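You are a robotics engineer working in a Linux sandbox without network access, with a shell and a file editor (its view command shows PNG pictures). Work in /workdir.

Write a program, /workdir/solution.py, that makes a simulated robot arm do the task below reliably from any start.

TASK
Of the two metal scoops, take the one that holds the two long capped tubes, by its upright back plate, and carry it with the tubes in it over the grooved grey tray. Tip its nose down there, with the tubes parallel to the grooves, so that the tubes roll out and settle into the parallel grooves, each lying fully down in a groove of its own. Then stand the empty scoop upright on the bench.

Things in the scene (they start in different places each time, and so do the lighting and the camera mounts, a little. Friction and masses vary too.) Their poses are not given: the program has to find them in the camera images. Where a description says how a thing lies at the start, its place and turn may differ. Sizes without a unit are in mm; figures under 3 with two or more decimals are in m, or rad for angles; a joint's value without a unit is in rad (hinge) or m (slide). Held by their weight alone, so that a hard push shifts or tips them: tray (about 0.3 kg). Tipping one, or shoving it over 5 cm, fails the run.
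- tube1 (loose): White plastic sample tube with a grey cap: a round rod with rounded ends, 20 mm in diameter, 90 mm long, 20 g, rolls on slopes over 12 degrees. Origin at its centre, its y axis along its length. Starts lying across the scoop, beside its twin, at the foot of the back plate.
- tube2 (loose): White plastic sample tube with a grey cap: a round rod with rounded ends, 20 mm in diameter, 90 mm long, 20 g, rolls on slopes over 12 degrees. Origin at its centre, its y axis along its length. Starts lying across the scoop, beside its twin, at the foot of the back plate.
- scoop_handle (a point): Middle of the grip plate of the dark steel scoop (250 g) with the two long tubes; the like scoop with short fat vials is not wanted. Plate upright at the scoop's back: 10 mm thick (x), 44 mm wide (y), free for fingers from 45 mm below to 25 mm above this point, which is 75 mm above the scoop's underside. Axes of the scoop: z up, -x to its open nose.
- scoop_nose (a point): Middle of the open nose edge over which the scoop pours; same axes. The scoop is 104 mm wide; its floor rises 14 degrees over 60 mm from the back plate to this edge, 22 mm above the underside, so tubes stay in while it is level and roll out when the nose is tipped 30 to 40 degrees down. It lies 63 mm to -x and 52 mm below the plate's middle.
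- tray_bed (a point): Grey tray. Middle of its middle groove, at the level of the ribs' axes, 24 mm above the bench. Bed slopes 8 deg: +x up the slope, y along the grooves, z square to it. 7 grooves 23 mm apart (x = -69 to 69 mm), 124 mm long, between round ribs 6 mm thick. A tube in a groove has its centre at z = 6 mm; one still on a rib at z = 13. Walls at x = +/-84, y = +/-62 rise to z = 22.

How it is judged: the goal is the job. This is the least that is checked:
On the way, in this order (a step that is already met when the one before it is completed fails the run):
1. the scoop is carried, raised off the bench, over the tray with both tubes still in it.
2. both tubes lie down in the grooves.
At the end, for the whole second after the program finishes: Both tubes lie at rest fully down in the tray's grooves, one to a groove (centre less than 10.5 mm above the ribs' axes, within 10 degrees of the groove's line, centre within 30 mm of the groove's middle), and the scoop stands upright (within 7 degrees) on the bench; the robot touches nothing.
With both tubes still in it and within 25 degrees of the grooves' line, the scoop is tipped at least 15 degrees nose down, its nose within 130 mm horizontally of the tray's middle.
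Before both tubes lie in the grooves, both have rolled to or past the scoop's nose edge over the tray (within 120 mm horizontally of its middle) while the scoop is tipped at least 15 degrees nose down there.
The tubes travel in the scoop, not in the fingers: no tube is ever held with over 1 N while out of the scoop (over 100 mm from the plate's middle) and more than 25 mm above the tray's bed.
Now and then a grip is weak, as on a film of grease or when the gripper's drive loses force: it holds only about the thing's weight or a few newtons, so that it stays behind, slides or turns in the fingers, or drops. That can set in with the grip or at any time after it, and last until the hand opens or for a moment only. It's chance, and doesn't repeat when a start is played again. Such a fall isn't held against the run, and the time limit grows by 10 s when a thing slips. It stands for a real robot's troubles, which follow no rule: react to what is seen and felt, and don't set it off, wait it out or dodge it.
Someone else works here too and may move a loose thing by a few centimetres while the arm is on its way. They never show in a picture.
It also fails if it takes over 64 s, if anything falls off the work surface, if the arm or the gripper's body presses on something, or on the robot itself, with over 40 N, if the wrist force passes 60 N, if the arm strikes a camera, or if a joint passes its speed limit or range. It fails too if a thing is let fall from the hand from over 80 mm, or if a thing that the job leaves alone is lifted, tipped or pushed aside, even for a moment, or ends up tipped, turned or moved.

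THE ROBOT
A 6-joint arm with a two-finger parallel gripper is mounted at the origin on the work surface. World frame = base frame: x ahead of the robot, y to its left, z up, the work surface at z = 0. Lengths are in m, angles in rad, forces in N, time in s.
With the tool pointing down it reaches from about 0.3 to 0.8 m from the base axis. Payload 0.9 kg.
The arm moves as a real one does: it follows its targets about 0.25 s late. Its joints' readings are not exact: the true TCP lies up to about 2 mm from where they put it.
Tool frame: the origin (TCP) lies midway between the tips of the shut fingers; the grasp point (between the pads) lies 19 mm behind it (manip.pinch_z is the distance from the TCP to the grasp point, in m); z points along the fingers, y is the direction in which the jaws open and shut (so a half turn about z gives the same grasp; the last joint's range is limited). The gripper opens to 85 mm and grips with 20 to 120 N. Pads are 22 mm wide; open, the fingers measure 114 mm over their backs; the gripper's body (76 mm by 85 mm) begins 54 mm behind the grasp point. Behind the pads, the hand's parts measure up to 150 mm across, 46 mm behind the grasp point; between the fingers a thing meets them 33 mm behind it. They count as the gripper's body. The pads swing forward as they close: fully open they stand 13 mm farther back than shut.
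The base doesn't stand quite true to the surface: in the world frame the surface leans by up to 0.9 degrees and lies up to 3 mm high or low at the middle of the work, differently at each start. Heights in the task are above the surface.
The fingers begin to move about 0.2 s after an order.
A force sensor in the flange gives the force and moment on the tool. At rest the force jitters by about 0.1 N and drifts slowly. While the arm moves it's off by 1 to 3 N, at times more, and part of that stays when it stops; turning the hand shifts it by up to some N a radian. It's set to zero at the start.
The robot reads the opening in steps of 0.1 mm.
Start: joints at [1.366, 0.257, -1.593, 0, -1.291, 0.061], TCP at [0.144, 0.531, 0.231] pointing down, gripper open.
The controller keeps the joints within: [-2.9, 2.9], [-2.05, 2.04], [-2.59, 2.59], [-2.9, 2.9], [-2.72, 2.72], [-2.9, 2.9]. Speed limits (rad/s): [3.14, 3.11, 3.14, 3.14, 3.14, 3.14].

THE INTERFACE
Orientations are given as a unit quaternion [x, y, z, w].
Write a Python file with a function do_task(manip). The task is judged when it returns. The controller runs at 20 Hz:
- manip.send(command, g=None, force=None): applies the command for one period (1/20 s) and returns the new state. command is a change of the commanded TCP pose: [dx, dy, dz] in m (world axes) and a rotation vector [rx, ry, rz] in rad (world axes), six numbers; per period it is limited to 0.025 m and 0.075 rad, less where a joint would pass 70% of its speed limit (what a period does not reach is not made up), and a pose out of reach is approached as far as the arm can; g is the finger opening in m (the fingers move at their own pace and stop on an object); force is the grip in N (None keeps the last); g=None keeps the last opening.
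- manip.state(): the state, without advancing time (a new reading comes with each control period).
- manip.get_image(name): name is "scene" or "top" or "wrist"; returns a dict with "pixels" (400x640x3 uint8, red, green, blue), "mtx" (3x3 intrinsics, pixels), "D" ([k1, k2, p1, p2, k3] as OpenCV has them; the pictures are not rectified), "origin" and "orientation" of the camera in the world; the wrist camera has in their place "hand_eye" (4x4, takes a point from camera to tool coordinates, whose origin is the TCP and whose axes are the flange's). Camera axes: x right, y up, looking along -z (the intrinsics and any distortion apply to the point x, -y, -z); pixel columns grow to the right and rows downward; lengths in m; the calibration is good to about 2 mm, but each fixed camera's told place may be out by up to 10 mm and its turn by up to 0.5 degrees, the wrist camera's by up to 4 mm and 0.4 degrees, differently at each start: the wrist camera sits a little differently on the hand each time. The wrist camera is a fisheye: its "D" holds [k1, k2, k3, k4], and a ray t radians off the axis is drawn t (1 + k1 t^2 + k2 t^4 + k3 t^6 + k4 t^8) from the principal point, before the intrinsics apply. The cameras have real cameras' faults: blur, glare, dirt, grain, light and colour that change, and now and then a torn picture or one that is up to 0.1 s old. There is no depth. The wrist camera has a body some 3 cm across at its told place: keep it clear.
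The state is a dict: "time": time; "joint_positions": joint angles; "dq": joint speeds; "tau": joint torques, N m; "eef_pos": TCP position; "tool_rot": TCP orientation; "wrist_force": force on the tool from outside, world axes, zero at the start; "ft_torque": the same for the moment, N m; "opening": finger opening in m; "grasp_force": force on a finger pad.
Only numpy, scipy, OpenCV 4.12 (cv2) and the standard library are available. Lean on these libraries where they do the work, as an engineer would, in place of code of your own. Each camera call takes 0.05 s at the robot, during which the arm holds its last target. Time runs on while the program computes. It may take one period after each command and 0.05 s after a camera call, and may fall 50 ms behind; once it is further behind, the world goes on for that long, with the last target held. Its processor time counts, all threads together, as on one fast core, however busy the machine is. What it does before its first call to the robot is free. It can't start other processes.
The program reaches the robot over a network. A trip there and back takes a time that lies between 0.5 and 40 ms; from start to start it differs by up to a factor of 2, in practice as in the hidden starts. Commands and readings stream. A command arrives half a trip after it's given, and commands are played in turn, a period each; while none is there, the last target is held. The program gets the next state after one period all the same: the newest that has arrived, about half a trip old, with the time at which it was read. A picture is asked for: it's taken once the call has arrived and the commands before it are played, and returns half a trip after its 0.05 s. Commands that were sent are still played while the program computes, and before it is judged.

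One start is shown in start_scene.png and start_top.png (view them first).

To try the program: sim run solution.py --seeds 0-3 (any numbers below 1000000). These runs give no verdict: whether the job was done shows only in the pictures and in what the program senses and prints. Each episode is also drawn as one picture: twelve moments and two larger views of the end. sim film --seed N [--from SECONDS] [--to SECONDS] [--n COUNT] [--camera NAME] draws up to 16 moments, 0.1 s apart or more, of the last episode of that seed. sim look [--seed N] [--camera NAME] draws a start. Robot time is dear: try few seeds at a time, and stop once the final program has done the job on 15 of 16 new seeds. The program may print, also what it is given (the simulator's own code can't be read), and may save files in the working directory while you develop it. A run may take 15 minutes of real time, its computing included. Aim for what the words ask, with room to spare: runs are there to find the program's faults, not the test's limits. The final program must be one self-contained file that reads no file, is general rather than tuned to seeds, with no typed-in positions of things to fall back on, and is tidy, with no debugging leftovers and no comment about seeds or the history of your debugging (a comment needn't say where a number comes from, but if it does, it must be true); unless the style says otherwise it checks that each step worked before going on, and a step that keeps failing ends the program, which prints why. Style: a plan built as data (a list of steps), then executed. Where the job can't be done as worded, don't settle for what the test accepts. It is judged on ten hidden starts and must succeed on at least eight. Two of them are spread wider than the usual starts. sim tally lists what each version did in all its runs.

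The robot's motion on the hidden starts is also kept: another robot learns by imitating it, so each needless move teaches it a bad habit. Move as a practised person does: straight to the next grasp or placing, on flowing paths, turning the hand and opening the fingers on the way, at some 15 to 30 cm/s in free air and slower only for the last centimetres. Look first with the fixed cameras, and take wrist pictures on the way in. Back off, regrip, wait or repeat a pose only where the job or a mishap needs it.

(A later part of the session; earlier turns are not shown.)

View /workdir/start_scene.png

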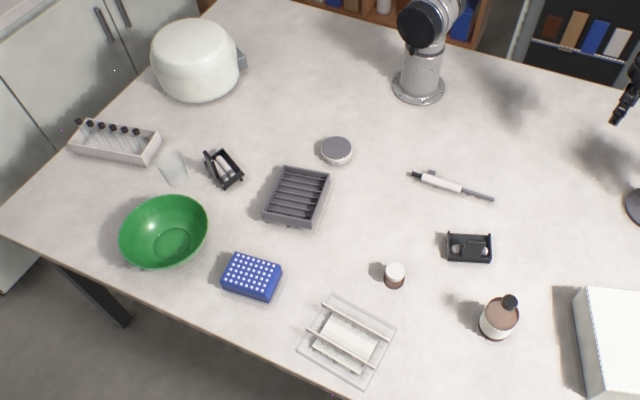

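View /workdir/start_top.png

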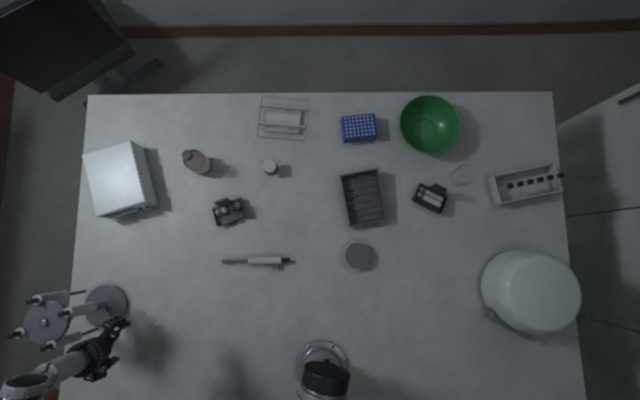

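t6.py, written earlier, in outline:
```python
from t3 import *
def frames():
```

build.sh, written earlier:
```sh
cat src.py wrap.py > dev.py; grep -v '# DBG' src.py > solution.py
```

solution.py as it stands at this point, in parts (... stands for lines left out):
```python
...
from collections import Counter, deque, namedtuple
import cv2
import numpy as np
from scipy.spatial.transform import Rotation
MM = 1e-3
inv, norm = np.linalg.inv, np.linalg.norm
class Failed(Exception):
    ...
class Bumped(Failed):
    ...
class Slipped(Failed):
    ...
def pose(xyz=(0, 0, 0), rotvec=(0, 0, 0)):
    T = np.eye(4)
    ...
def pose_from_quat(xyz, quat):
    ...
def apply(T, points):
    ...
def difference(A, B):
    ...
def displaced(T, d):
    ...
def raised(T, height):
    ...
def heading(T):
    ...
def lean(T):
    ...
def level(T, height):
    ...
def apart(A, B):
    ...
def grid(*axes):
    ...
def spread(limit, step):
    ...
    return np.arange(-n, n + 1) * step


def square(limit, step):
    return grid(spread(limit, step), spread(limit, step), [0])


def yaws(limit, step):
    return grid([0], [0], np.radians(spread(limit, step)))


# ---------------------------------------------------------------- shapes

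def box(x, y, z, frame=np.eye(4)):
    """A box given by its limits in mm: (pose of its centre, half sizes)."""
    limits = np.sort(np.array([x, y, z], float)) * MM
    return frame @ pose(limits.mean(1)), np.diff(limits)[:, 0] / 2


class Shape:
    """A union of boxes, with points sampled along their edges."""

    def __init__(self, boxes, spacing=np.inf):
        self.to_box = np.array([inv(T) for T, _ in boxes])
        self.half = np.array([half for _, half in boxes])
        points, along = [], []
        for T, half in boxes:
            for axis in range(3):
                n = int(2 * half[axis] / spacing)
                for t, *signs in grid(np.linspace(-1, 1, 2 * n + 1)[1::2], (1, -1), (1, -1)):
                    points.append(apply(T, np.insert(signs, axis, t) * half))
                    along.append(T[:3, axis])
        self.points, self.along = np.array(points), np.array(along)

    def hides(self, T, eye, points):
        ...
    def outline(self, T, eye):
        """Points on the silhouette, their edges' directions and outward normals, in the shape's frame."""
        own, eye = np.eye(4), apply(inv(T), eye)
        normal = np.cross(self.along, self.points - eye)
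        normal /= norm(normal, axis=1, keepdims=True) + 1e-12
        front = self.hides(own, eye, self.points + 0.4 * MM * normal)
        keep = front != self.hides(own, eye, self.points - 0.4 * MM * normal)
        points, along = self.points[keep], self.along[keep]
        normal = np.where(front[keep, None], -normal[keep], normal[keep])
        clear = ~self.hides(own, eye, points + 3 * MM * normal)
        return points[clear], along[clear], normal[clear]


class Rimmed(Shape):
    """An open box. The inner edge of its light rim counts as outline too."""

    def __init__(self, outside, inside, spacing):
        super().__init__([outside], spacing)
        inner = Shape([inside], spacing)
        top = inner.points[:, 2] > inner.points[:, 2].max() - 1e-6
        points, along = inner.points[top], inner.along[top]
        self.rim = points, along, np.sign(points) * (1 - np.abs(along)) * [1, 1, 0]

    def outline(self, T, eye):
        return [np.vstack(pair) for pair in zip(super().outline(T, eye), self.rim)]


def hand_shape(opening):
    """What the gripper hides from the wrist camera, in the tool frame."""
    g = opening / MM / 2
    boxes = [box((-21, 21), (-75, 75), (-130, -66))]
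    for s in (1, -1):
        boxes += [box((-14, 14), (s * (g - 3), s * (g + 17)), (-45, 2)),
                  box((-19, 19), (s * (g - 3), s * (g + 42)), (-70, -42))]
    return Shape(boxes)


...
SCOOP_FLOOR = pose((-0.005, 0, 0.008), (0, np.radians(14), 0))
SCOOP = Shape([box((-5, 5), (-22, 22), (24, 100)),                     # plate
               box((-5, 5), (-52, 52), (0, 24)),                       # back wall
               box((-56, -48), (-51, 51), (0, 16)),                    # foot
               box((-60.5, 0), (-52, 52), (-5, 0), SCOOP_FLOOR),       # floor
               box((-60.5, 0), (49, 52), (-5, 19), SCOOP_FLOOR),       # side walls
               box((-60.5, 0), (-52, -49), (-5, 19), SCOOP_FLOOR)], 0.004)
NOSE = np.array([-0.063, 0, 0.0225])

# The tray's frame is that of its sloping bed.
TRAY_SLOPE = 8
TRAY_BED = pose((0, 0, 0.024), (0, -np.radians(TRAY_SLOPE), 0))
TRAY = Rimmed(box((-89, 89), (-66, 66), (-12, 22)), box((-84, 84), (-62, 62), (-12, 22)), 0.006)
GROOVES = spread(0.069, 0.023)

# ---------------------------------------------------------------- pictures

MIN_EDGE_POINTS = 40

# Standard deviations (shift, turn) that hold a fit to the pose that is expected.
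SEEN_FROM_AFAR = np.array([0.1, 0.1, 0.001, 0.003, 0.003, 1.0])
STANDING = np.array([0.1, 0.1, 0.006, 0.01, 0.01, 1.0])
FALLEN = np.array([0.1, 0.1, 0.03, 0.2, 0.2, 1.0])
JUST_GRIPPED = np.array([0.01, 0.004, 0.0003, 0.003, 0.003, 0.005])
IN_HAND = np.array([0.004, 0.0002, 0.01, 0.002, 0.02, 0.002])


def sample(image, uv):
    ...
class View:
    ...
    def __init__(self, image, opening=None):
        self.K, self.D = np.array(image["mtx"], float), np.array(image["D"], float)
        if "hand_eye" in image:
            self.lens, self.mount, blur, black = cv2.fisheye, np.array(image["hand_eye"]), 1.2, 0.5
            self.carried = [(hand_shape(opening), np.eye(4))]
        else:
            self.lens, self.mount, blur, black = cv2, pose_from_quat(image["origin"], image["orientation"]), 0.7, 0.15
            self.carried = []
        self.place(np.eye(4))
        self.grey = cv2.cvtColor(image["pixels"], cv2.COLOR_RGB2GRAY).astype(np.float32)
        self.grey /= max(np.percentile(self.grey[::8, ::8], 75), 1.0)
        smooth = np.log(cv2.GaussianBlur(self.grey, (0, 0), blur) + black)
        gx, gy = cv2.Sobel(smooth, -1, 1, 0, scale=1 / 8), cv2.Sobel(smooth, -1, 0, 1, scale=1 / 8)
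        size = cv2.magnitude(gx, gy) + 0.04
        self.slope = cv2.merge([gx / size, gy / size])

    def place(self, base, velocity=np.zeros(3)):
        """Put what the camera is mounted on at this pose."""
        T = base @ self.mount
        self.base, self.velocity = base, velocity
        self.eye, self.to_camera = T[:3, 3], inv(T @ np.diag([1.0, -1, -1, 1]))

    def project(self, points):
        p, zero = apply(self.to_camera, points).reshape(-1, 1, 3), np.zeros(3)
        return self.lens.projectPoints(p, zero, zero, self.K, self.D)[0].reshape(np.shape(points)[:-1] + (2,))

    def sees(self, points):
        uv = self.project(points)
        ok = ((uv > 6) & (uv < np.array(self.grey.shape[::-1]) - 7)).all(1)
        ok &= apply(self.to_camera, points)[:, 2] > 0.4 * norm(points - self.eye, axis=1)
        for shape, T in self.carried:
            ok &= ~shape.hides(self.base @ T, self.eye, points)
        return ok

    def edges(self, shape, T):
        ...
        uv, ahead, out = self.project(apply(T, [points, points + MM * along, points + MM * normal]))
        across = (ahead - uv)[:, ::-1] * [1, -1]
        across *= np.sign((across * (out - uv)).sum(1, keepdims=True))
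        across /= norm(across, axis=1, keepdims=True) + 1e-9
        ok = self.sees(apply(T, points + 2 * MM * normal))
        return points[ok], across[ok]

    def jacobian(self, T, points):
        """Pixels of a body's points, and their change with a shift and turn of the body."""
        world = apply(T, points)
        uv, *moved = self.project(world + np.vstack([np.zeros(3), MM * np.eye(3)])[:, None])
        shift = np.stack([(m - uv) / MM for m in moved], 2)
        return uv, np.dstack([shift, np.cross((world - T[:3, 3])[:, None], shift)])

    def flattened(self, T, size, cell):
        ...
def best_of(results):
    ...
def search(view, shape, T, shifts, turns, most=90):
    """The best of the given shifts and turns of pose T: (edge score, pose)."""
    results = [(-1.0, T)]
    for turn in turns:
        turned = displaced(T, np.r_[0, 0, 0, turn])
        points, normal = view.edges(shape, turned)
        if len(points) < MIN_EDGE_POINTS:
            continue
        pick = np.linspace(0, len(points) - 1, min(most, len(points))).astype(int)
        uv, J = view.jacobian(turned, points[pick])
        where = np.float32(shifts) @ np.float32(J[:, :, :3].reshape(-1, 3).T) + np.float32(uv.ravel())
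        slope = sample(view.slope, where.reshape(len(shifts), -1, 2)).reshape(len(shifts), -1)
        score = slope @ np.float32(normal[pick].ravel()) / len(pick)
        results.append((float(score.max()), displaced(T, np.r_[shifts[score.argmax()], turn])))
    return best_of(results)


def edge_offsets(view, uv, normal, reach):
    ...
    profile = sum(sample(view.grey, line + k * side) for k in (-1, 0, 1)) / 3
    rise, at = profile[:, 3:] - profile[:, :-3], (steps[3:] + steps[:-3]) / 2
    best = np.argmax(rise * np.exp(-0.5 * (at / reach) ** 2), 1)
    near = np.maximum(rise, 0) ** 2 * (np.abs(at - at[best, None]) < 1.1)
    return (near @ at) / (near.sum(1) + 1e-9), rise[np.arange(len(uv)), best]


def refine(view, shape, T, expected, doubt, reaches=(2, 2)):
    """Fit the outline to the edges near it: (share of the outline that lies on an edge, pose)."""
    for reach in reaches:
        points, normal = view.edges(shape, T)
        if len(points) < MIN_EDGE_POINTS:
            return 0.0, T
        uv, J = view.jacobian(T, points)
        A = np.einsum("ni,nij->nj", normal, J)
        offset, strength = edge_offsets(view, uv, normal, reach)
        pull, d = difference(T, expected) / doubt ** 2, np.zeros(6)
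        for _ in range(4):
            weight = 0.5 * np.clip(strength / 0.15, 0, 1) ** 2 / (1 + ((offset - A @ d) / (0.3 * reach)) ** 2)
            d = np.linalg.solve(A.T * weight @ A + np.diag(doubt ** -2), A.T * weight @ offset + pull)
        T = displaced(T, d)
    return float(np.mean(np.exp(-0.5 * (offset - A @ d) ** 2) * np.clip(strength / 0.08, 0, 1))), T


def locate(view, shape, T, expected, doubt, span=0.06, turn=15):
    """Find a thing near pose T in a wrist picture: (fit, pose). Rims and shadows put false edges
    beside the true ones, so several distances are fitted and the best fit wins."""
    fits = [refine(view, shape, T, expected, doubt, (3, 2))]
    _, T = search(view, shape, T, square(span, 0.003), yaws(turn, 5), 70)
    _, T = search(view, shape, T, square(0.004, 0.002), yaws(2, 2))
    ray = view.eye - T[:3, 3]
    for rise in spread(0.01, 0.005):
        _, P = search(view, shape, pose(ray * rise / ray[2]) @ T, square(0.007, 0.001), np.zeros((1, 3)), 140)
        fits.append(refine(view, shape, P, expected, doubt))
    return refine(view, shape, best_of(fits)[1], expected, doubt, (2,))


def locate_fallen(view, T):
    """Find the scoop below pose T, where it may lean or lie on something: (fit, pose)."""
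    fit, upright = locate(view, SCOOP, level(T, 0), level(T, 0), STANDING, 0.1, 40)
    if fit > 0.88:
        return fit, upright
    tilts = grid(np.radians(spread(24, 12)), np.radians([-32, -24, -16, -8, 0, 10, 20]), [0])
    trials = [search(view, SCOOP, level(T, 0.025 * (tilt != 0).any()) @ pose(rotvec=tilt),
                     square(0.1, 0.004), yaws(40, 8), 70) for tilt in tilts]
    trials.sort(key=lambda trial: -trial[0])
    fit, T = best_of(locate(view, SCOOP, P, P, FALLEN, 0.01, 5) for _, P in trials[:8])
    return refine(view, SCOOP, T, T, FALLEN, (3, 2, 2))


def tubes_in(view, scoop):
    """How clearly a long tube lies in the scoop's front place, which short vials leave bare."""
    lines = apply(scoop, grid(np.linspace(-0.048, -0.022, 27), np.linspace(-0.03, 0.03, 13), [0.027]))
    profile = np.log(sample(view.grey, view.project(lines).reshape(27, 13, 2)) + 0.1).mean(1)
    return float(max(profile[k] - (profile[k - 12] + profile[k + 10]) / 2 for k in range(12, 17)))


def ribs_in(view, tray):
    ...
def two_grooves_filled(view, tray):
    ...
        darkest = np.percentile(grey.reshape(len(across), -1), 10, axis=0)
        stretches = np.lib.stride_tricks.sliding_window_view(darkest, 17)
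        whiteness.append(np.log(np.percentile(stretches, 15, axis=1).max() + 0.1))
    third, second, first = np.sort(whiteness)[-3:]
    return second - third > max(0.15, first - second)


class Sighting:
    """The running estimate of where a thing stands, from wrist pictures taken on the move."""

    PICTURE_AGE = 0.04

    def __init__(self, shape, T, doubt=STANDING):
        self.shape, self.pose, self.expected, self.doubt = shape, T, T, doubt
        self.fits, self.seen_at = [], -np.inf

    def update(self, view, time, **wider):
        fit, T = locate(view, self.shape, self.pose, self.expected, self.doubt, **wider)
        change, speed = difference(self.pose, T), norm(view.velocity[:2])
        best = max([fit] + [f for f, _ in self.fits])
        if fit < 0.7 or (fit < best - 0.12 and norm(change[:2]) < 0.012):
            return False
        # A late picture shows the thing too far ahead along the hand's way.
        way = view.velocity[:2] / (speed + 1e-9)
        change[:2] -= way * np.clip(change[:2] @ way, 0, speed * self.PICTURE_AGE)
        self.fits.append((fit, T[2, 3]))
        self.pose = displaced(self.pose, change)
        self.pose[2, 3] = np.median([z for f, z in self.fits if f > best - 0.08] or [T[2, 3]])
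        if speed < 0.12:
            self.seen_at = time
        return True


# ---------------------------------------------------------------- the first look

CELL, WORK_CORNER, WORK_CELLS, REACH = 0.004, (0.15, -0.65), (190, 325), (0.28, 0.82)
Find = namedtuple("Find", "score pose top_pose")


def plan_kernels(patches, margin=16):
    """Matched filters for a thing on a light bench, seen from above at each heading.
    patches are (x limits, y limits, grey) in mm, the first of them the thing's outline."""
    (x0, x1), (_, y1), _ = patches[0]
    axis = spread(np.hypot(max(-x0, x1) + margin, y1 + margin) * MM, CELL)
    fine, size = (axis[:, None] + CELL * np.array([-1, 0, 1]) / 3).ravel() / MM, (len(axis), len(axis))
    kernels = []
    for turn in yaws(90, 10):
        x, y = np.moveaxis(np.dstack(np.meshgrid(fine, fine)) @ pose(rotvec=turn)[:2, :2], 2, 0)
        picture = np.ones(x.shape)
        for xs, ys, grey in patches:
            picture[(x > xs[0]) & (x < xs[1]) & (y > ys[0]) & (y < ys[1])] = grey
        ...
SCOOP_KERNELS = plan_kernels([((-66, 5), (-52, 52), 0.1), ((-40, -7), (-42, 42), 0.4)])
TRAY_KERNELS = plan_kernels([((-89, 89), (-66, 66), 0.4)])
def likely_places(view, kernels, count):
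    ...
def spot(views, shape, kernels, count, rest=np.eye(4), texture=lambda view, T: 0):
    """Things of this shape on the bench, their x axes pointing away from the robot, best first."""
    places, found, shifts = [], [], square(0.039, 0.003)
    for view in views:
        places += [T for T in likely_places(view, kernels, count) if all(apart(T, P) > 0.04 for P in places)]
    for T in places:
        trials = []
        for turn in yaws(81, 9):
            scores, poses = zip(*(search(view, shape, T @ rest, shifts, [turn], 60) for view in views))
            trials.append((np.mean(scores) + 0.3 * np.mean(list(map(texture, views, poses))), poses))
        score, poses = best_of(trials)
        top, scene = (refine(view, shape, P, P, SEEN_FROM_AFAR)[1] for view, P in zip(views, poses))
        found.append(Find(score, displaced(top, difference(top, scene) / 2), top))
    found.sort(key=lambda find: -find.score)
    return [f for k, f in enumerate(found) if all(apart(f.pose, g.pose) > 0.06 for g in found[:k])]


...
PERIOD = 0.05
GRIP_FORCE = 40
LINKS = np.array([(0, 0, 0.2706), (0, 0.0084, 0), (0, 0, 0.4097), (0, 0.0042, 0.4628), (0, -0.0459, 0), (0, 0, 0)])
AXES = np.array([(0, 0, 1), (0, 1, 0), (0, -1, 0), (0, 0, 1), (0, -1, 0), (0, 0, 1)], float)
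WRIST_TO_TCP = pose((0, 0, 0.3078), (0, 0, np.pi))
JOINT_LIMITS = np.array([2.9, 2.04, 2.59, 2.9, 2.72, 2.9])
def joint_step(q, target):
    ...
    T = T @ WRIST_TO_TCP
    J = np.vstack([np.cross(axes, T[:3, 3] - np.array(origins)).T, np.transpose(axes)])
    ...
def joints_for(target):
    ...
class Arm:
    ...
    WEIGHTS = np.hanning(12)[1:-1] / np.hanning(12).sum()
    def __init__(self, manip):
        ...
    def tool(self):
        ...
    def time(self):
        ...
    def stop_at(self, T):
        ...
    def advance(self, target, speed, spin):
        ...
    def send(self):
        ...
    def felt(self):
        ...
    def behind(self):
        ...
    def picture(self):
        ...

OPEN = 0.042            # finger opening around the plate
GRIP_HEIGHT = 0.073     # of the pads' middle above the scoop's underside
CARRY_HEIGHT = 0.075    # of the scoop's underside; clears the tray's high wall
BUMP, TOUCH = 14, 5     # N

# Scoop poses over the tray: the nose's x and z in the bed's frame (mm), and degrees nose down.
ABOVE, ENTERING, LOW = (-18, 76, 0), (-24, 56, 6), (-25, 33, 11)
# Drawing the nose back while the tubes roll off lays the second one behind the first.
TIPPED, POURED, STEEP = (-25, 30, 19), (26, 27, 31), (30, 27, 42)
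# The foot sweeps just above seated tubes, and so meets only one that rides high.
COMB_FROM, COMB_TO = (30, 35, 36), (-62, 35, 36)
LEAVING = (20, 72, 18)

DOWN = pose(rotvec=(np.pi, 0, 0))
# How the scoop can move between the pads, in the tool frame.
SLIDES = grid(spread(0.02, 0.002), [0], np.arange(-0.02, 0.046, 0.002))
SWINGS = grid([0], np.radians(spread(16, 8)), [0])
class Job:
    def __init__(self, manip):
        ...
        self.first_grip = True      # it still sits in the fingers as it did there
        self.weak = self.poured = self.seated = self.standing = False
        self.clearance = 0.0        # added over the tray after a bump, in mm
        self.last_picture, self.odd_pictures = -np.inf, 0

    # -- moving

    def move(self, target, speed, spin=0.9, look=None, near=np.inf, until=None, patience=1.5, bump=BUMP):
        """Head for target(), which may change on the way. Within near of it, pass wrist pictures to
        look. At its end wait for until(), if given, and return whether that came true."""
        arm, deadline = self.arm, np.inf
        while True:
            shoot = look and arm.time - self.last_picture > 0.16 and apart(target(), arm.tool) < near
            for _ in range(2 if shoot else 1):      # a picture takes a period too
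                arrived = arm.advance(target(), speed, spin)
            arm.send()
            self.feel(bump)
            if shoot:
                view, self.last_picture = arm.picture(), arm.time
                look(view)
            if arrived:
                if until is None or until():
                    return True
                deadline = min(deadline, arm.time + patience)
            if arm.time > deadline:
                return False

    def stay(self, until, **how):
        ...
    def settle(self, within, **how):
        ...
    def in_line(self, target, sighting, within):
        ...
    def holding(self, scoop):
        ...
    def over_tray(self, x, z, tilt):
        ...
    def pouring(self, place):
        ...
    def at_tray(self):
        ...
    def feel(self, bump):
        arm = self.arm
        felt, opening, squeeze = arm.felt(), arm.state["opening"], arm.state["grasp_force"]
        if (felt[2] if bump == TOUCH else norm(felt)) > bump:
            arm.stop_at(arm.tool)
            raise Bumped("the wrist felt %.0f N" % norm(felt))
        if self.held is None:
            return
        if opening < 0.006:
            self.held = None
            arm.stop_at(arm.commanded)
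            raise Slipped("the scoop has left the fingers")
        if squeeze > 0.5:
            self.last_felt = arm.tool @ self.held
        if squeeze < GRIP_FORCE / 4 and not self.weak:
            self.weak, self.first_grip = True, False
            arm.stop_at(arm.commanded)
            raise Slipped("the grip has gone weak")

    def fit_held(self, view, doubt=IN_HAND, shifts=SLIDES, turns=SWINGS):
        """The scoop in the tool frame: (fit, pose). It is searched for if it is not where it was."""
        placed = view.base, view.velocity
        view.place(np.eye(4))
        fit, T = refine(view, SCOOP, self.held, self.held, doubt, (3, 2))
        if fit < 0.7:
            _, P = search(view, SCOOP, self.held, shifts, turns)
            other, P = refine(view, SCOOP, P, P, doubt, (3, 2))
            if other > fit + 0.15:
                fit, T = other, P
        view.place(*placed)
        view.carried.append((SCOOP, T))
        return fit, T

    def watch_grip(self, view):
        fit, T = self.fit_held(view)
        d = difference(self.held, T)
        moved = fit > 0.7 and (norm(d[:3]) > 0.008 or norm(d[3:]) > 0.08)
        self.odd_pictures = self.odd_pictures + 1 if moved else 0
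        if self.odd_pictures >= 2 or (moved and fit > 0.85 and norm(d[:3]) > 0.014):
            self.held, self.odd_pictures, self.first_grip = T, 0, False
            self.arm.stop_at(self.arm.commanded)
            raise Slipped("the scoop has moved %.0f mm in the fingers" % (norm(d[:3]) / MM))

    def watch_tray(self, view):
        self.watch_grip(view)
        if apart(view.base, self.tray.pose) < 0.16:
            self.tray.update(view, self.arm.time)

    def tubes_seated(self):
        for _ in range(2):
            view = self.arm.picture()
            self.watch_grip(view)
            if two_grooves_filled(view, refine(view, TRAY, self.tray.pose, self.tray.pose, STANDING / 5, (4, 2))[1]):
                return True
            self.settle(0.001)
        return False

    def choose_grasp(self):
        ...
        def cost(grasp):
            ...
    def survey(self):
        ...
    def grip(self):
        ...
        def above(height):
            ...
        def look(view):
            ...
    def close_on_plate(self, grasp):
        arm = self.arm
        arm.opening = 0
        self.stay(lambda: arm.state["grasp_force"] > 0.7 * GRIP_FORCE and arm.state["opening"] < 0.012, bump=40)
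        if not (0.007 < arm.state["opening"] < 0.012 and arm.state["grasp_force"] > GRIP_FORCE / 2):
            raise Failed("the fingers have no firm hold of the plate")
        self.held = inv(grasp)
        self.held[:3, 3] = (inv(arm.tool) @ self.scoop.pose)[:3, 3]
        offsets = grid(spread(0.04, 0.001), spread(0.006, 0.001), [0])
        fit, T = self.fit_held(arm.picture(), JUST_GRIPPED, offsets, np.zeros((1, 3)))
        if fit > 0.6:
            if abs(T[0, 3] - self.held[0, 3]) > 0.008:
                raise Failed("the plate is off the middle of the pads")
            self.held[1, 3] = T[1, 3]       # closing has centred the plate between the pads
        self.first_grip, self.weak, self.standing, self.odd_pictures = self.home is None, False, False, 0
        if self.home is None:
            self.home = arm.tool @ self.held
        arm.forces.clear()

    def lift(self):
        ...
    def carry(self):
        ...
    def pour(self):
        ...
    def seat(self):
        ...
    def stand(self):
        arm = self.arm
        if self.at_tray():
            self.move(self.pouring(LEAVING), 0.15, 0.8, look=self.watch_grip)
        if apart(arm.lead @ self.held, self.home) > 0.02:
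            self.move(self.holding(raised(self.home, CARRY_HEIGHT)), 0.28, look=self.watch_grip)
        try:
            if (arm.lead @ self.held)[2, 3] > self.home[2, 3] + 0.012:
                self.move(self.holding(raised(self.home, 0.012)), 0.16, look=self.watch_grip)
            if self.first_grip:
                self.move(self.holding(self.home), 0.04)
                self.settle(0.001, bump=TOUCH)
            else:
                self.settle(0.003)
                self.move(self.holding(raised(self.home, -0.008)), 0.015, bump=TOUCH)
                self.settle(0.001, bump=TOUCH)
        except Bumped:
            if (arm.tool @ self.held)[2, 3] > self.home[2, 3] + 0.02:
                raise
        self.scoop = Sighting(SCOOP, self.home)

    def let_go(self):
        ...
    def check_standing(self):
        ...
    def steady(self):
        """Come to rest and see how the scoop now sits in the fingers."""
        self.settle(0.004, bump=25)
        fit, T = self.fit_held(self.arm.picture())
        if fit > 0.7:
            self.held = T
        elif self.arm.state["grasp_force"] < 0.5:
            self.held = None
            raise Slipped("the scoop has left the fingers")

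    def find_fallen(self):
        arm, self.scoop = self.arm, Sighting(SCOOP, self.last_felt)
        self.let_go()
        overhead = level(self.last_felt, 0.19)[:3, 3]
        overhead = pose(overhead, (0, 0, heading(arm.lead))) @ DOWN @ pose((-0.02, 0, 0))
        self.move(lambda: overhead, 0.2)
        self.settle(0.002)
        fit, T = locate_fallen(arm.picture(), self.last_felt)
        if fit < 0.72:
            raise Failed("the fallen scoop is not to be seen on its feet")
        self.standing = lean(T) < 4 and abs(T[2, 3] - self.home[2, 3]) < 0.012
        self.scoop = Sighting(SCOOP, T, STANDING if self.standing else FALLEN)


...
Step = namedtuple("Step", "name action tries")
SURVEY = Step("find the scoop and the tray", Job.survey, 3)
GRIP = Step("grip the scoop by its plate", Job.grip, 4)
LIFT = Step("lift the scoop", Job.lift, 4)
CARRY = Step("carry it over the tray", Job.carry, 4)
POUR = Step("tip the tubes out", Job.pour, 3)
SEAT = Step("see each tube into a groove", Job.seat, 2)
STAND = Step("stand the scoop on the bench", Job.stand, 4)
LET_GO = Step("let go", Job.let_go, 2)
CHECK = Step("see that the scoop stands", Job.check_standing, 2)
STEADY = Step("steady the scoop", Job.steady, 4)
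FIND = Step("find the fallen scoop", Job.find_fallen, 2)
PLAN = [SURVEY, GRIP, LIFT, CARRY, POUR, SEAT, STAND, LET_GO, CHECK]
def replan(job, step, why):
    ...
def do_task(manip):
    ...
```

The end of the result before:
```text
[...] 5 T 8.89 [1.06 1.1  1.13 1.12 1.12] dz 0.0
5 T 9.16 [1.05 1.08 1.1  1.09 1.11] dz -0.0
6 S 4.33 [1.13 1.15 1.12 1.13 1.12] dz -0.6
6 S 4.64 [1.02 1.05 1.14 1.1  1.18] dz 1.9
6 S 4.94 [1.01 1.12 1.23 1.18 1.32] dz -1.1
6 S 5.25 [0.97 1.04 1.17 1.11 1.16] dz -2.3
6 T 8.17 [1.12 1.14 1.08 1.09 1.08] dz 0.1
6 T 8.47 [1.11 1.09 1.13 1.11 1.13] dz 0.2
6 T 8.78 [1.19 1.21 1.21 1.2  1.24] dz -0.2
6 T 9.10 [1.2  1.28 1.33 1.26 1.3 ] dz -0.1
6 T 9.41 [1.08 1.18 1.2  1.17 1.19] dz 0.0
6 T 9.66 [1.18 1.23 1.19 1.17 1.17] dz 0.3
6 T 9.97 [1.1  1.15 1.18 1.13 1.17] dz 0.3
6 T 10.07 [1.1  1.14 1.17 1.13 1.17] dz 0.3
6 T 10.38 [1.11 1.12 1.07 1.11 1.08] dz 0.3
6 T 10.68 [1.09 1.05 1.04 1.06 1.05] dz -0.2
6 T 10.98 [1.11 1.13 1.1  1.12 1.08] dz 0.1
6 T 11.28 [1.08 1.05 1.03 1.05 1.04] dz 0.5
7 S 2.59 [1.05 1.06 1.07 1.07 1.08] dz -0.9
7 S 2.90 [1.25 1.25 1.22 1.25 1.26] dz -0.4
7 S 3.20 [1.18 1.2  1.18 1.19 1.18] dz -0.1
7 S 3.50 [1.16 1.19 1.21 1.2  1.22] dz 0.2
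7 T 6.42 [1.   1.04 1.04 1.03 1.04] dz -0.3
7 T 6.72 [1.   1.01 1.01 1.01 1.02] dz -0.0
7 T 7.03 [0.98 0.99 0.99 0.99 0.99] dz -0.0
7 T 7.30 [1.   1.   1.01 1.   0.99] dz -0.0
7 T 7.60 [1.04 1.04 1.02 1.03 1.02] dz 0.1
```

```bash
cd /workdir; cat > t7.py <<'E'
from t6 import *
RIBS=grid(spread(.069,.023)[1:]-.0115,spread(.048,.008),[.001])
RIBS8=grid(np.r_[-.0805,spread(.069,.023)+.0115],spread(.048,.008),[.001])
def ridge(v,T,R,w):
    ok=v.sees(apply(T,R+[w,0,0]))&v.sees(apply(T,R-[w,0,0]))
    if ok.sum()<5: return 0
    g=np.log(sample(v.grey,v.project(apply(T,R[ok]+np.array([[[-w,0,0]],[[-.001,0,0]],[[.001,0,0]],[[w,0,0]]]))))+.1)
    return np.mean(np.clip((g[1]+g[2]-g[0]-g[3])/2,-.3,.3))
def beyond(v,T):
    p,n=v.edges(TRAY,T);m=(abs(p[:,0])>.0889)|(abs(p[:,1])>.0659);uv=v.project(apply(T,p))[m];n=n[m]
    g=sample(v.grey,np.array([uv+k*n for k in(2,3,7,8)]));return np.mean(np.clip((g[2]+g[3]-g[0]-g[1])/2,0,.3))
for v,sh,T,X in frames():
    if sh is SCOOP: continue
    ray=v.eye-T[:3,3];Hs=[refine(v,sh,T,X,STANDING)[1]]
    for rise in spread(.015,.005):
        _,Q=search(v,sh,pose(ray*rise/ray[2])@T,square(.007,.001),np.zeros((1,3)),140);Hs.append(refine(v,sh,Q,X,STANDING)[1])
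    bad=np.array([norm((h-Hs[0])[:3,3])>.003 for h in Hs])
    if not bad.any(): continue
    sc=np.array([np.mean(np.exp(-.5*d**2)*np.clip(s/.25,0,1)) for d,s in [stats(v,sh,h) for h in Hs]])
    r=np.array([ridge(v,h,RIBS,.005) for h in Hs]);b=np.array([beyond(v,h) for h in Hs])
    print(v.k,'%.2f'%v.t,'%.2f'%sc[0],np.round([x[~bad].max()-x[bad].max() for x in(sc,sc+.5*r,sc+r,sc-b,sc-2*b,sc+.5*r-2*b)],2),'r %.2f b %.2f'%(r[0],b[0]))
E
python3 t7.py
```

```text
2 9.08 0.76 [0.07 0.15 0.23 0.08 0.09 0.17] r 0.27 b 0.02
2 9.38 0.85 [0.02 0.02 0.01 0.03 0.04 0.04] r 0.29 b 0.02
2 9.69 0.89 [ 0.03  0.   -0.02  0.05  0.07  0.04] r 0.25 b 0.01
2 9.99 0.87 [0.04 0.04 0.04 0.07 0.09 0.09] r 0.29 b 0.01
1 8.87 0.74 [0.11 0.21 0.31 0.1  0.09 0.22] r 0.19 b 0.03
1 9.18 0.95 [0.14 0.17 0.19 0.16 0.16 0.28] r 0.15 b 0.01
1 9.47 0.83 [0.11 0.11 0.09 0.11 0.1  0.25] r 0.20 b 0.03
1 9.78 0.82 [0.1  0.07 0.04 0.14 0.15 0.18] r 0.24 b 0.02
1 10.08 0.95 [0.07 0.05 0.02 0.12 0.14 0.15] r 0.23 b 0.01
3 9.04 0.78 [0.11 0.12 0.12 0.11 0.11 0.22] r 0.30 b 0.09
3 9.34 0.91 [0.09 0.22 0.35 0.1  0.11 0.25] r 0.30 b 0.08
3 9.64 0.86 [0.06 0.23 0.38 0.1  0.12 0.26] r 0.04 b 0.06
3 9.95 0.84 [0.04 0.22 0.36 0.05 0.06 0.24] r 0.29 b 0.07
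4 6.35 0.76 [0.06 0.05 0.05 0.13 0.12 0.21] r 0.30 b 0.07
4 6.65 0.82 [ 0.04  0.04  0.04 -0.01 -0.07 -0.05] r 0.30 b 0.10
4 6.96 0.86 [ 0.04  0.19  0.28  0.   -0.03  0.1 ] r 0.27 b 0.07
4 7.27 0.87 [ 0.04  0.2   0.31  0.01 -0.03  0.13] r 0.30 b 0.06
5 8.28 0.80 [0.08 0.07 0.07 0.11 0.1  0.21] r 0.24 b 0.03
5 8.57 0.92 [0.14 0.24 0.3  0.15 0.15 0.28] r 0.26 b 0.01
5 8.89 0.93 [0.09 0.13 0.17 0.12 0.12 0.22] r 0.22 b 0.01
5 9.16 0.93 [0.07 0.09 0.1  0.12 0.13 0.17] r 0.20 b 0.01
6 8.17 0.79 [0.09 0.09 0.09 0.14 0.18 0.19] r 0.30 b 0.04
6 8.47 0.85 [0.07 0.07 0.07 0.06 0.04 0.04] r 0.30 b 0.04
6 8.78 0.85 [0.15 0.18 0.22 0.13 0.12 0.15] r 0.30 b 0.04
6 9.10 0.84 [0.19 0.32 0.45 0.19 0.19 0.32] r 0.30 b 0.04
6 9.41 0.84 [0.14 0.12 0.1  0.15 0.15 0.17] r 0.26 b 0.03
6 9.66 0.74 [0.14 0.17 0.17 0.14 0.13 0.28] r 0.24 b 0.04
6 9.97 0.80 [0.11 0.12 0.12 0.11 0.11 0.21] r 0.21 b 0.02
6 10.07 0.80 [0.11 0.11 0.11 0.1  0.1  0.18] r 0.18 b 0.02
6 10.38 0.78 [ 0.07  0.03 -0.01  0.11  0.11  0.16] r 0.14 b 0.02
6 10.68 0.76 [ 0.02 -0.02 -0.07  0.08  0.11  0.1 ] r 0.13 b 0.02
6 10.98 0.77 [ 0.08  0.06 -0.    0.1   0.1   0.13] r 0.13 b 0.02
6 11.28 0.78 [0.03 0.04 0.04 0.11 0.11 0.19] r 0.24 b 0.02
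7 6.42 0.63 [0.03 0.03 0.03 0.04 0.06 0.06] r 0.00 b 0.03
7 6.72 0.79 [0.01 0.03 0.04 0.02 0.03 0.09] r 0.23 b 0.01
7 7.03 0.89 [-0.01  0.    0.    0.    0.01  0.05] r 0.21 b 0.01
7 7.30 0.90 [0.   0.01 0.   0.01 0.02 0.06] r 0.18 b 0.02
7 7.60 0.89 [0.03 0.06 0.08 0.04 0.06 0.08] r 0.26 b 0.02
```

```bash
cd /workdir; python3 - <<'E'
s=open('src.py').read()
def rep(a,b,n=1):
    global s
    assert s.count(a)>=1,a
    s=s.replace(a,b)
def cut(a,b,new):
    global s
    i=s.index(a);j=s.index(b,i);s=s[:i]+new+s[j:]
rep('''    def __init__(self, boxes, spacing=np.inf):
''','''    def __init__(self, boxes, spacing):
        self.hulls = [apply(T, grid(*[np.linspace(-1, 1, 4)] * 3) * half) for T, half in boxes]
''')
rep("    return Shape(boxes)\n","    return Shape(boxes, np.inf)\n")
rep('''        return points[clear], along[clear], normal[clear]

''','''        return points[clear], along[clear], normal[clear]

    def markings(self, view, T):
        """Evidence for a pose from within the outline."""
        return 0.0

''')
cut("class Rimmed(Shape):","def hand_shape",'''class Tray(Shape):
    """An open box with ribs. The inner edge of its light rim counts as outline too."""

    def __init__(self, outside, inside, ribs, spacing):
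        super().__init__([outside], spacing)
        inner = Shape([inside], spacing)
        top = inner.points[:, 2] > inner.points[:, 2].max() - 1e-6
        points, along = inner.points[top], inner.along[top]
        self.rim = points, along, np.sign(points) * (1 - np.abs(along)) * [1, 1, 0]
        self.ribs = grid(ribs, spread(0.048, 0.012), [0.001])

    def outline(self, T, eye):
        return [np.vstack(pair) for pair in zip(super().outline(T, eye), self.rim)]

    def markings(self, view, T):
        """How much lighter the ribs are than the bed beside them."""
        lines = apply(T, self.ribs + grid([-0.005, -0.001, 0.001, 0.005], [0], [0])[:, None])
        ridge = np.array([-0.5, 0.5, 0.5, -0.5]) @ np.log(sample(view.grey, view.project(lines)) + 0.1)
        seen = view.sees(lines[0]) & view.sees(lines[-1])
        return 0.5 * np.sum(np.clip(ridge, -0.3, 0.3) * seen) / (seen.sum() + 5)


''')
cut("TRAY = Rimmed","# ---------------------------------------------------------------- pictures",'''GROOVES = spread(0.069, 0.023)
TRAY = Tray(box((-89, 89), (-66, 66), (-12, 22)), box((-84, 84), (-62, 62), (-12, 22)),
            np.linspace(-0.0805, 0.0805, 8), 0.006)

''')
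rep("MIN_EDGE_POINTS = 40\n",'''MIN_EDGE_POINTS = 40
# score ranks rival fits in one picture; share is the part of the outline that lies on an edge.
Fit = namedtuple("Fit", "score share pose")
''')
cut('''        if "hand_eye" in image:''',"        self.place(np.eye(4))",'''        on_wrist = "hand_eye" in image
        if on_wrist:
            self.lens, self.mount, blur, black = cv2.fisheye, np.array(image["hand_eye"]), 1.2, 0.5
        else:
            self.lens, self.mount, blur, black = cv2, pose_from_quat(image["origin"], image["orientation"]), 0.7, 0.15
''')
rep('''        self.slope = cv2.merge([gx / size, gy / size])
''','''        self.slope = cv2.merge([gx / size, gy / size])
        self.clear = np.pad(np.ones(np.array(self.grey.shape) - 12, np.uint8), 6)
        if on_wrist:
            self.blank(hand_shape(opening), self.base)

    def blank(self, shape, T):
        """Disregard the part of the picture that this shape covers."""
        for hull in shape.hulls:
            corners = cv2.convexHull(np.int32(np.round(self.project(apply(T, hull)))))
            for layer in (self.clear, self.slope):
                cv2.fillConvexPoly(layer, corners, 0)
                cv2.polylines(layer, [corners], True, 0, 4)
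''')
cut("    def sees(self","    def jacobian",'''    def ahead(self, points):
        return apply(self.to_camera, points)[:, 2] > 0.4 * norm(points - self.eye, axis=1)

    def sees(self, points):
        return self.ahead(points) & (sample(self.clear, self.project(points)[None])[0] > 0)

    def edges(self, shape, T):
        """The outline: points in the shape's frame, their outward normals in the picture, and which are seen."""
        points, along, normal = shape.outline(T, self.eye)
        uv, onward, out = self.project(apply(T, [points, points + MM * along, points + MM * normal]))
        across = (onward - uv)[:, ::-1] * [1, -1]
        across *= np.sign((across * (out - uv)).sum(1, keepdims=True))
        across /= norm(across, axis=1, keepdims=True) + 1e-9
        return points, across, self.sees(apply(T, points))

''')
rep('''        points, normal = view.edges(shape, turned)
        if len(points) < MIN_EDGE_POINTS:
            continue
''','''        points, normal, _ = view.edges(shape, turned)
        if not view.ahead(apply(turned, points)).all():
            continue
''')
cut("def refine(","def tubes_in(",'''def refine(view, shape, T, expected, doubt, reaches=(2, 2)):
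    """Fit the outline to the edges near it."""
    for reach in reaches:
        points, normal, seen = view.edges(shape, T)
        if seen.sum() < MIN_EDGE_POINTS:
            return Fit(0.0, 0.0, T)
        uv, J = view.jacobian(T, points[seen])
        A = np.einsum("ni,nij->nj", normal[seen], J)
        offset, strength = edge_offsets(view, uv, normal[seen], reach)
        pull, d = difference(T, expected) / doubt ** 2, np.zeros(6)
        for _ in range(4):
            weight = 0.5 * np.clip(strength / 0.15, 0, 1) ** 2 / (1 + ((offset - A @ d) / (0.3 * reach)) ** 2)
            d = np.linalg.solve(A.T * weight @ A + np.diag(doubt ** -2), A.T * weight @ offset + pull)
        T = displaced(T, d)
    score, share = np.clip(strength / [[0.3], [0.08]], 0, 1) @ np.exp(-0.5 * (offset - A @ d) ** 2) / len(A)
    return Fit(score + shape.markings(view, T), share, T)


def locate(view, shape, T, expected, doubt, span=0.06, turn=15):
    """Rival fits for a thing near pose T in a wrist picture. Rims and shadows put false edges beside
    the true ones, which fit well at a false distance, so several distances are tried."""
    fits = [refine(view, shape, T, expected, doubt, (3, 2))]
    _, T = search(view, shape, T, square(span, 0.003), yaws(turn, 5))
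    _, T = search(view, shape, T, square(0.006, 0.002), yaws(2, 2), 160)
    ray = view.eye - T[:3, 3]
    for rise in spread(0.01, 0.005):
        _, P = search(view, shape, pose(ray * rise / ray[2]) @ T, square(0.007, 0.001), NO_TURN, 200)
        fits.append(refine(view, shape, P, expected, doubt))
    return fits


def locate_fallen(view, T):
    """Find the scoop below pose T, where it may lean or lie on something."""
    upright = best_of(locate(view, SCOOP, level(T, 0), level(T, 0), STANDING, 0.1, 40))
    if upright.share > 0.88:
        return upright
    tilts = grid(np.radians(spread(24, 12)), np.radians([-32, -24, -16, -8, 0, 10, 20]), [0])
    trials = [search(view, SCOOP, level(T, 0.025) @ pose(rotvec=tilt), square(0.1, 0.004), yaws(40, 8), 70)
              for tilt in tilts]
    trials.sort(key=lambda trial: -trial[0])
    fits = [best_of(locate(view, SCOOP, P, P, FALLEN, 0.01, 5)) for _, P in trials[:8]]
    return best_of([upright] + [refine(view, SCOOP, fit.pose, fit.pose, FALLEN, (3, 2, 2)) for fit in fits])


''')
cut("class Sighting:","# ---------------------------------------------------------------- the first look",'''class Sighting:
    """The running estimate of where a thing stands, from wrist pictures taken on the move."""

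    PICTURE_AGE = 0.04

    def __init__(self, shape, T, doubt=STANDING):
        self.shape, self.pose, self.expected, self.doubt = shape, T, T, doubt
        self.pictures, self.seen_at = [], -np.inf

    def chosen(self, height):
        """From each picture's rival fits the best, given that the thing is at this height."""
        def merit(fit):
            return fit.score - 0.2 * min(abs(fit.pose[2, 3] - height) / 0.005, 1) ** 2

        return [best_of((merit(fit), fit) for fit in fits) for fits in self.pictures]

    def update(self, view, time, **wider):
        """Take in a picture. True if it shows the thing."""
        fits = locate(view, self.shape, self.pose, self.expected, self.doubt, **wider)
        print("%.2f %s %.2f %.2f v%.2f" % (time, "scoop" if self.shape is SCOOP else "tray", *best_of(fits)[:2], norm(view.velocity)), fmt(best_of(fits).pose), "tool", fmt(view.base))  # DBG
        if best_of(fits).share < 0.7:
            return False
        self.pictures = self.pictures[-5:] + [fits]
        heights = [best_of(fits).pose[2, 3] for fits in self.pictures]
        agreed = max(map(self.chosen, heights), key=lambda chosen: sum(merit for merit, _ in chosen))
        change, speed = difference(self.pose, agreed[-1][1].pose), norm(view.velocity[:2])
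        # A late picture shows the thing too far ahead along the hand's way.
        way = view.velocity[:2] / (speed + 1e-9)
        change[:2] -= way * np.clip(change[:2] @ way, 0, speed * self.PICTURE_AGE)
        self.pose = displaced(self.pose, change)
        self.pose[2, 3] = np.median([fit.pose[2, 3] for _, fit in agreed])
        print("      ->", fmt(self.pose))  # DBG
        if speed < 0.12:
            self.seen_at = time
        return True


''')
rep("SEEN_FROM_AFAR)[1] for","SEEN_FROM_AFAR).pose for")
rep('''def yaws(limit, step):
    return grid([0], [0], np.radians(spread(limit, step)))
''','''def yaws(limit, step):
    return grid([0], [0], np.radians(spread(limit, step)))


NO_TURN = np.zeros((1, 3))
''')
cut("    def fit_held(","    def watch_tray",'''    def fit_held(self, view, doubt=IN_HAND, shifts=SLIDES, turns=SWINGS):
        """Fit the scoop in the tool frame, searching for it if it is not where it was."""
        placed = view.base, view.velocity
        view.place(np.eye(4))
        fit = refine(view, SCOOP, self.held, self.held, doubt, (3, 2))
        if fit.share < 0.75:
            _, T = search(view, SCOOP, self.held, shifts, turns, 160)
            other = refine(view, SCOOP, T, T, doubt, (3, 2))
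            if other.share > fit.share + 0.15:
                fit = other
        view.blank(SCOOP, fit.pose)
        view.place(*placed)
        return fit

    def watch_grip(self, view):
        fit = self.fit_held(view)
        d = difference(self.held, fit.pose)
        print("%.2f held %.2f" % (self.arm.time, fit.share), np.round(d / MM, 1), self.arm.state["opening"], round(self.arm.state["grasp_force"]), np.round(self.arm.state["wrist_force"], 1), "tilt %.1f" % lean(view.base @ self.held))  # DBG
        moved = fit.share > 0.75 and (d[2] > 0.008 or abs(d[4]) > 0.08)
        self.odd_pictures = self.odd_pictures + 1 if moved else 0
        if self.odd_pictures >= 2 or (moved and fit.share > 0.87 and d[2] > 0.014):
            self.held, self.odd_pictures, self.first_grip = fit.pose, 0, False
            self.arm.stop_at(self.arm.commanded)
            raise Slipped("the scoop has moved %.0f mm in the fingers" % (norm(d[:3]) / MM))

''')
rep('''            if two_grooves_filled(view, refine(view, TRAY, self.tray.pose, self.tray.pose, STANDING / 5, (4, 2))[1]):
''','''            _, tray = search(view, TRAY, self.tray.pose, square(0.012, 0.001), NO_TURN, 200)
            if two_grooves_filled(view, tray) or two_grooves_filled(view, self.tray.pose):
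''')
cut("        fit, T = self.fit_held(arm.picture(), JUST","        self.first_grip, self.weak",'''        _, share, T = self.fit_held(arm.picture(), JUST_GRIPPED, offsets, NO_TURN)
        print("gripped %.2f" % share, np.round(difference(self.held, T) / MM, 1), np.round(difference(inv(grasp), self.held) / MM, 1))  # DBG
        if share > 0.6:
            if abs(T[0, 3] - self.held[0, 3]) > 0.008:
                raise Failed("the plate is off the middle of the pads")
            self.held[1, 3] = T[1, 3]       # closing has centred the plate between the pads
''')
rep('''        fit, T = self.fit_held(self.arm.picture())
        print("steady %.2f" % fit,''','''        _, share, T = self.fit_held(self.arm.picture())
        print("steady %.2f" % share,''')
rep('''        if fit > 0.7:
            self.held = T''','''        if share > 0.75 and not self.first_grip:
            self.held = T''')
rep('''        fit, T = locate_fallen(arm.picture(), self.last_felt)
        print("fallen %.2f" % fit,''','''        _, share, T = locate_fallen(arm.picture(), self.last_felt)
        print("fallen %.2f" % share,''')
rep("if fit < 0.72:","if share < 0.72:")
rep('''        if squeeze < GRIP_FORCE / 4 and not self.weak:
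            self.weak, self.first_grip = True, False
''','''        if squeeze < 0.75 * GRIP_FORCE:
            self.first_grip = False
        if squeeze < GRIP_FORCE / 4 and not self.weak:
            self.weak = True
''')
rep("self.move(self.holding(self.home), 0.04)","self.move(self.holding(self.home), 0.04, bump=TOUCH)")
rep("patience=1.5, bump","patience=2.0, bump")
rep("(-18, 76, 0), (-24, 56, 6), (-25, 33, 11)","(-16, 76, 0), (-20, 56, 6), (-20, 34, 11)")
rep("(-25, 30, 19), (26, 27, 31), (30, 27, 42)","(-20, 31, 19), (26, 29, 31), (30, 29, 42)")
open('src.py','w').write(s)
E
sh build.sh; cat > t8.py <<'E'
from t6 import *
import time,io,contextlib
for k,S,Tr in cases:
    H=None;done=False;ss=Sighting(SCOOP,level(S,0)@pose((.008,-.01,0),(0,0,.03)));ts=Sighting(TRAY,level(Tr,0)@pose((.02,-.025,0),(0,0,-.05))@TRAY_BED);o=[]
    for e in L(k):
        if e[0]=='image' and e[1]=='wrist':
            t=time.time();v=View(e[2],e[4]['opening']);v.place(pose_from_quat(e[3]['eef_pos'],e[3]['tool_rot']))
            if e[4]['opening']<.012 and H is None: H=inv(v.base)@S
            with contextlib.redirect_stdout(io.StringIO()):
              if H is None:
                ok=ss.update(v,0);o.append('S%d %s'%(ok,np.round((ss.pose-S)[:3,3]*1e3).astype(int)))
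              else:
                done|=lean(v.base@H)>13
                if not done and apart(v.base,Tr)<.16: v.blank(SCOOP,v.base@H);ok=ts.update(v,0);o.append('T%d %s'%(ok,np.round((ts.pose-Tr)[:3,3]*1e3).astype(int)));dt=time.time()-t
    print(k,' '.join(o),'%.3f'%dt)
E
OMP_NUM_THREADS=1 python3 t8.py
```

```text
2 S0 [10 -8  1] S1 [-1  2 -1] S1 [ 0 -1 -2] S1 [ 0  0 -1] S1 [0 0 0] S1 [ 0  0 -1] T0 [ 12 -30  -4] T1 [ 0  1 -1] T1 [0 0 0] T1 [0 0 0] T1 [0 0 0] 0.048
1 S0 [  5 -12   6] S1 [-1  2  0] S1 [1 2 0] S1 [ 0 -1  1] S1 [0 0 1] S1 [0 0 1] S1 [0 0 1] T1 [-15  15  -1] T1 [ 1  2 -1] T1 [ 1  1 -1] T1 [ 1 -1 -1] T1 [ 0 -1 -1] T1 [ 0  0 -1] 0.035
3 S1 [ 0 -2  0] S1 [ 1 -1  1] S1 [ 1 -9  0] S1 [0 4 1] S1 [0 0 0] S1 [0 0 0] T0 [ 26 -19   1] T1 [ 0  1 -1] T1 [ 0  1 -1] T1 [0 0 0] T1 [0 0 0] T1 [0 0 0] 0.037
4 S1 [ 2  0 -3] S1 [ 0  0 -4] S1 [ 0  0 -3] S1 [ 0  0 -2] S1 [ 0  0 -2] T1 [ 1 -2 -2] T1 [ 0 -1 -1] T1 [-2  2  0] T1 [ 0 -1  0] T1 [0 0 0] T1 [0 0 0] 0.039
5 S1 [ 2 -1 -4] S1 [ 4 -7 -3] S1 [ 2 -1 -3] S1 [ 0  0 -2] S1 [ 0  0 -2] T1 [ 0  1 -1] T1 [ 0  1 -1] T1 [0 0 0] T1 [0 0 0] T1 [0 0 0] 0.036
6 S0 [  5 -12   5] S1 [ 1 -1  0] S1 [0 0 1] S1 [0 0 0] S1 [ 0  0 -1] T0 [ 21 -24   4] T0 [ 21 -24   4] T0 [ 21 -24   4] T0 [ 21 -24   4] T0 [ 21 -24   4] T0 [ 21 -24   4] T1 [-3 -4 -7] T1 [0 0 0] T1 [0 0 0] T1 [0 0 0] T1 [0 0 0] T1 [0 0 0] T1 [0 0 0] 0.037
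7 S1 [ 2 -1 -5] S1 [ 0  0 -4] S1 [ 0  0 -3] S1 [ 0  0 -2] S1 [0 0 0] T0 [ 18 -26  -4] T1 [ 1 -1  0] T1 [ 0 -1  0] T1 [0 0 0] T1 [0 0 0] T1 [0 0 0] 0.036
```

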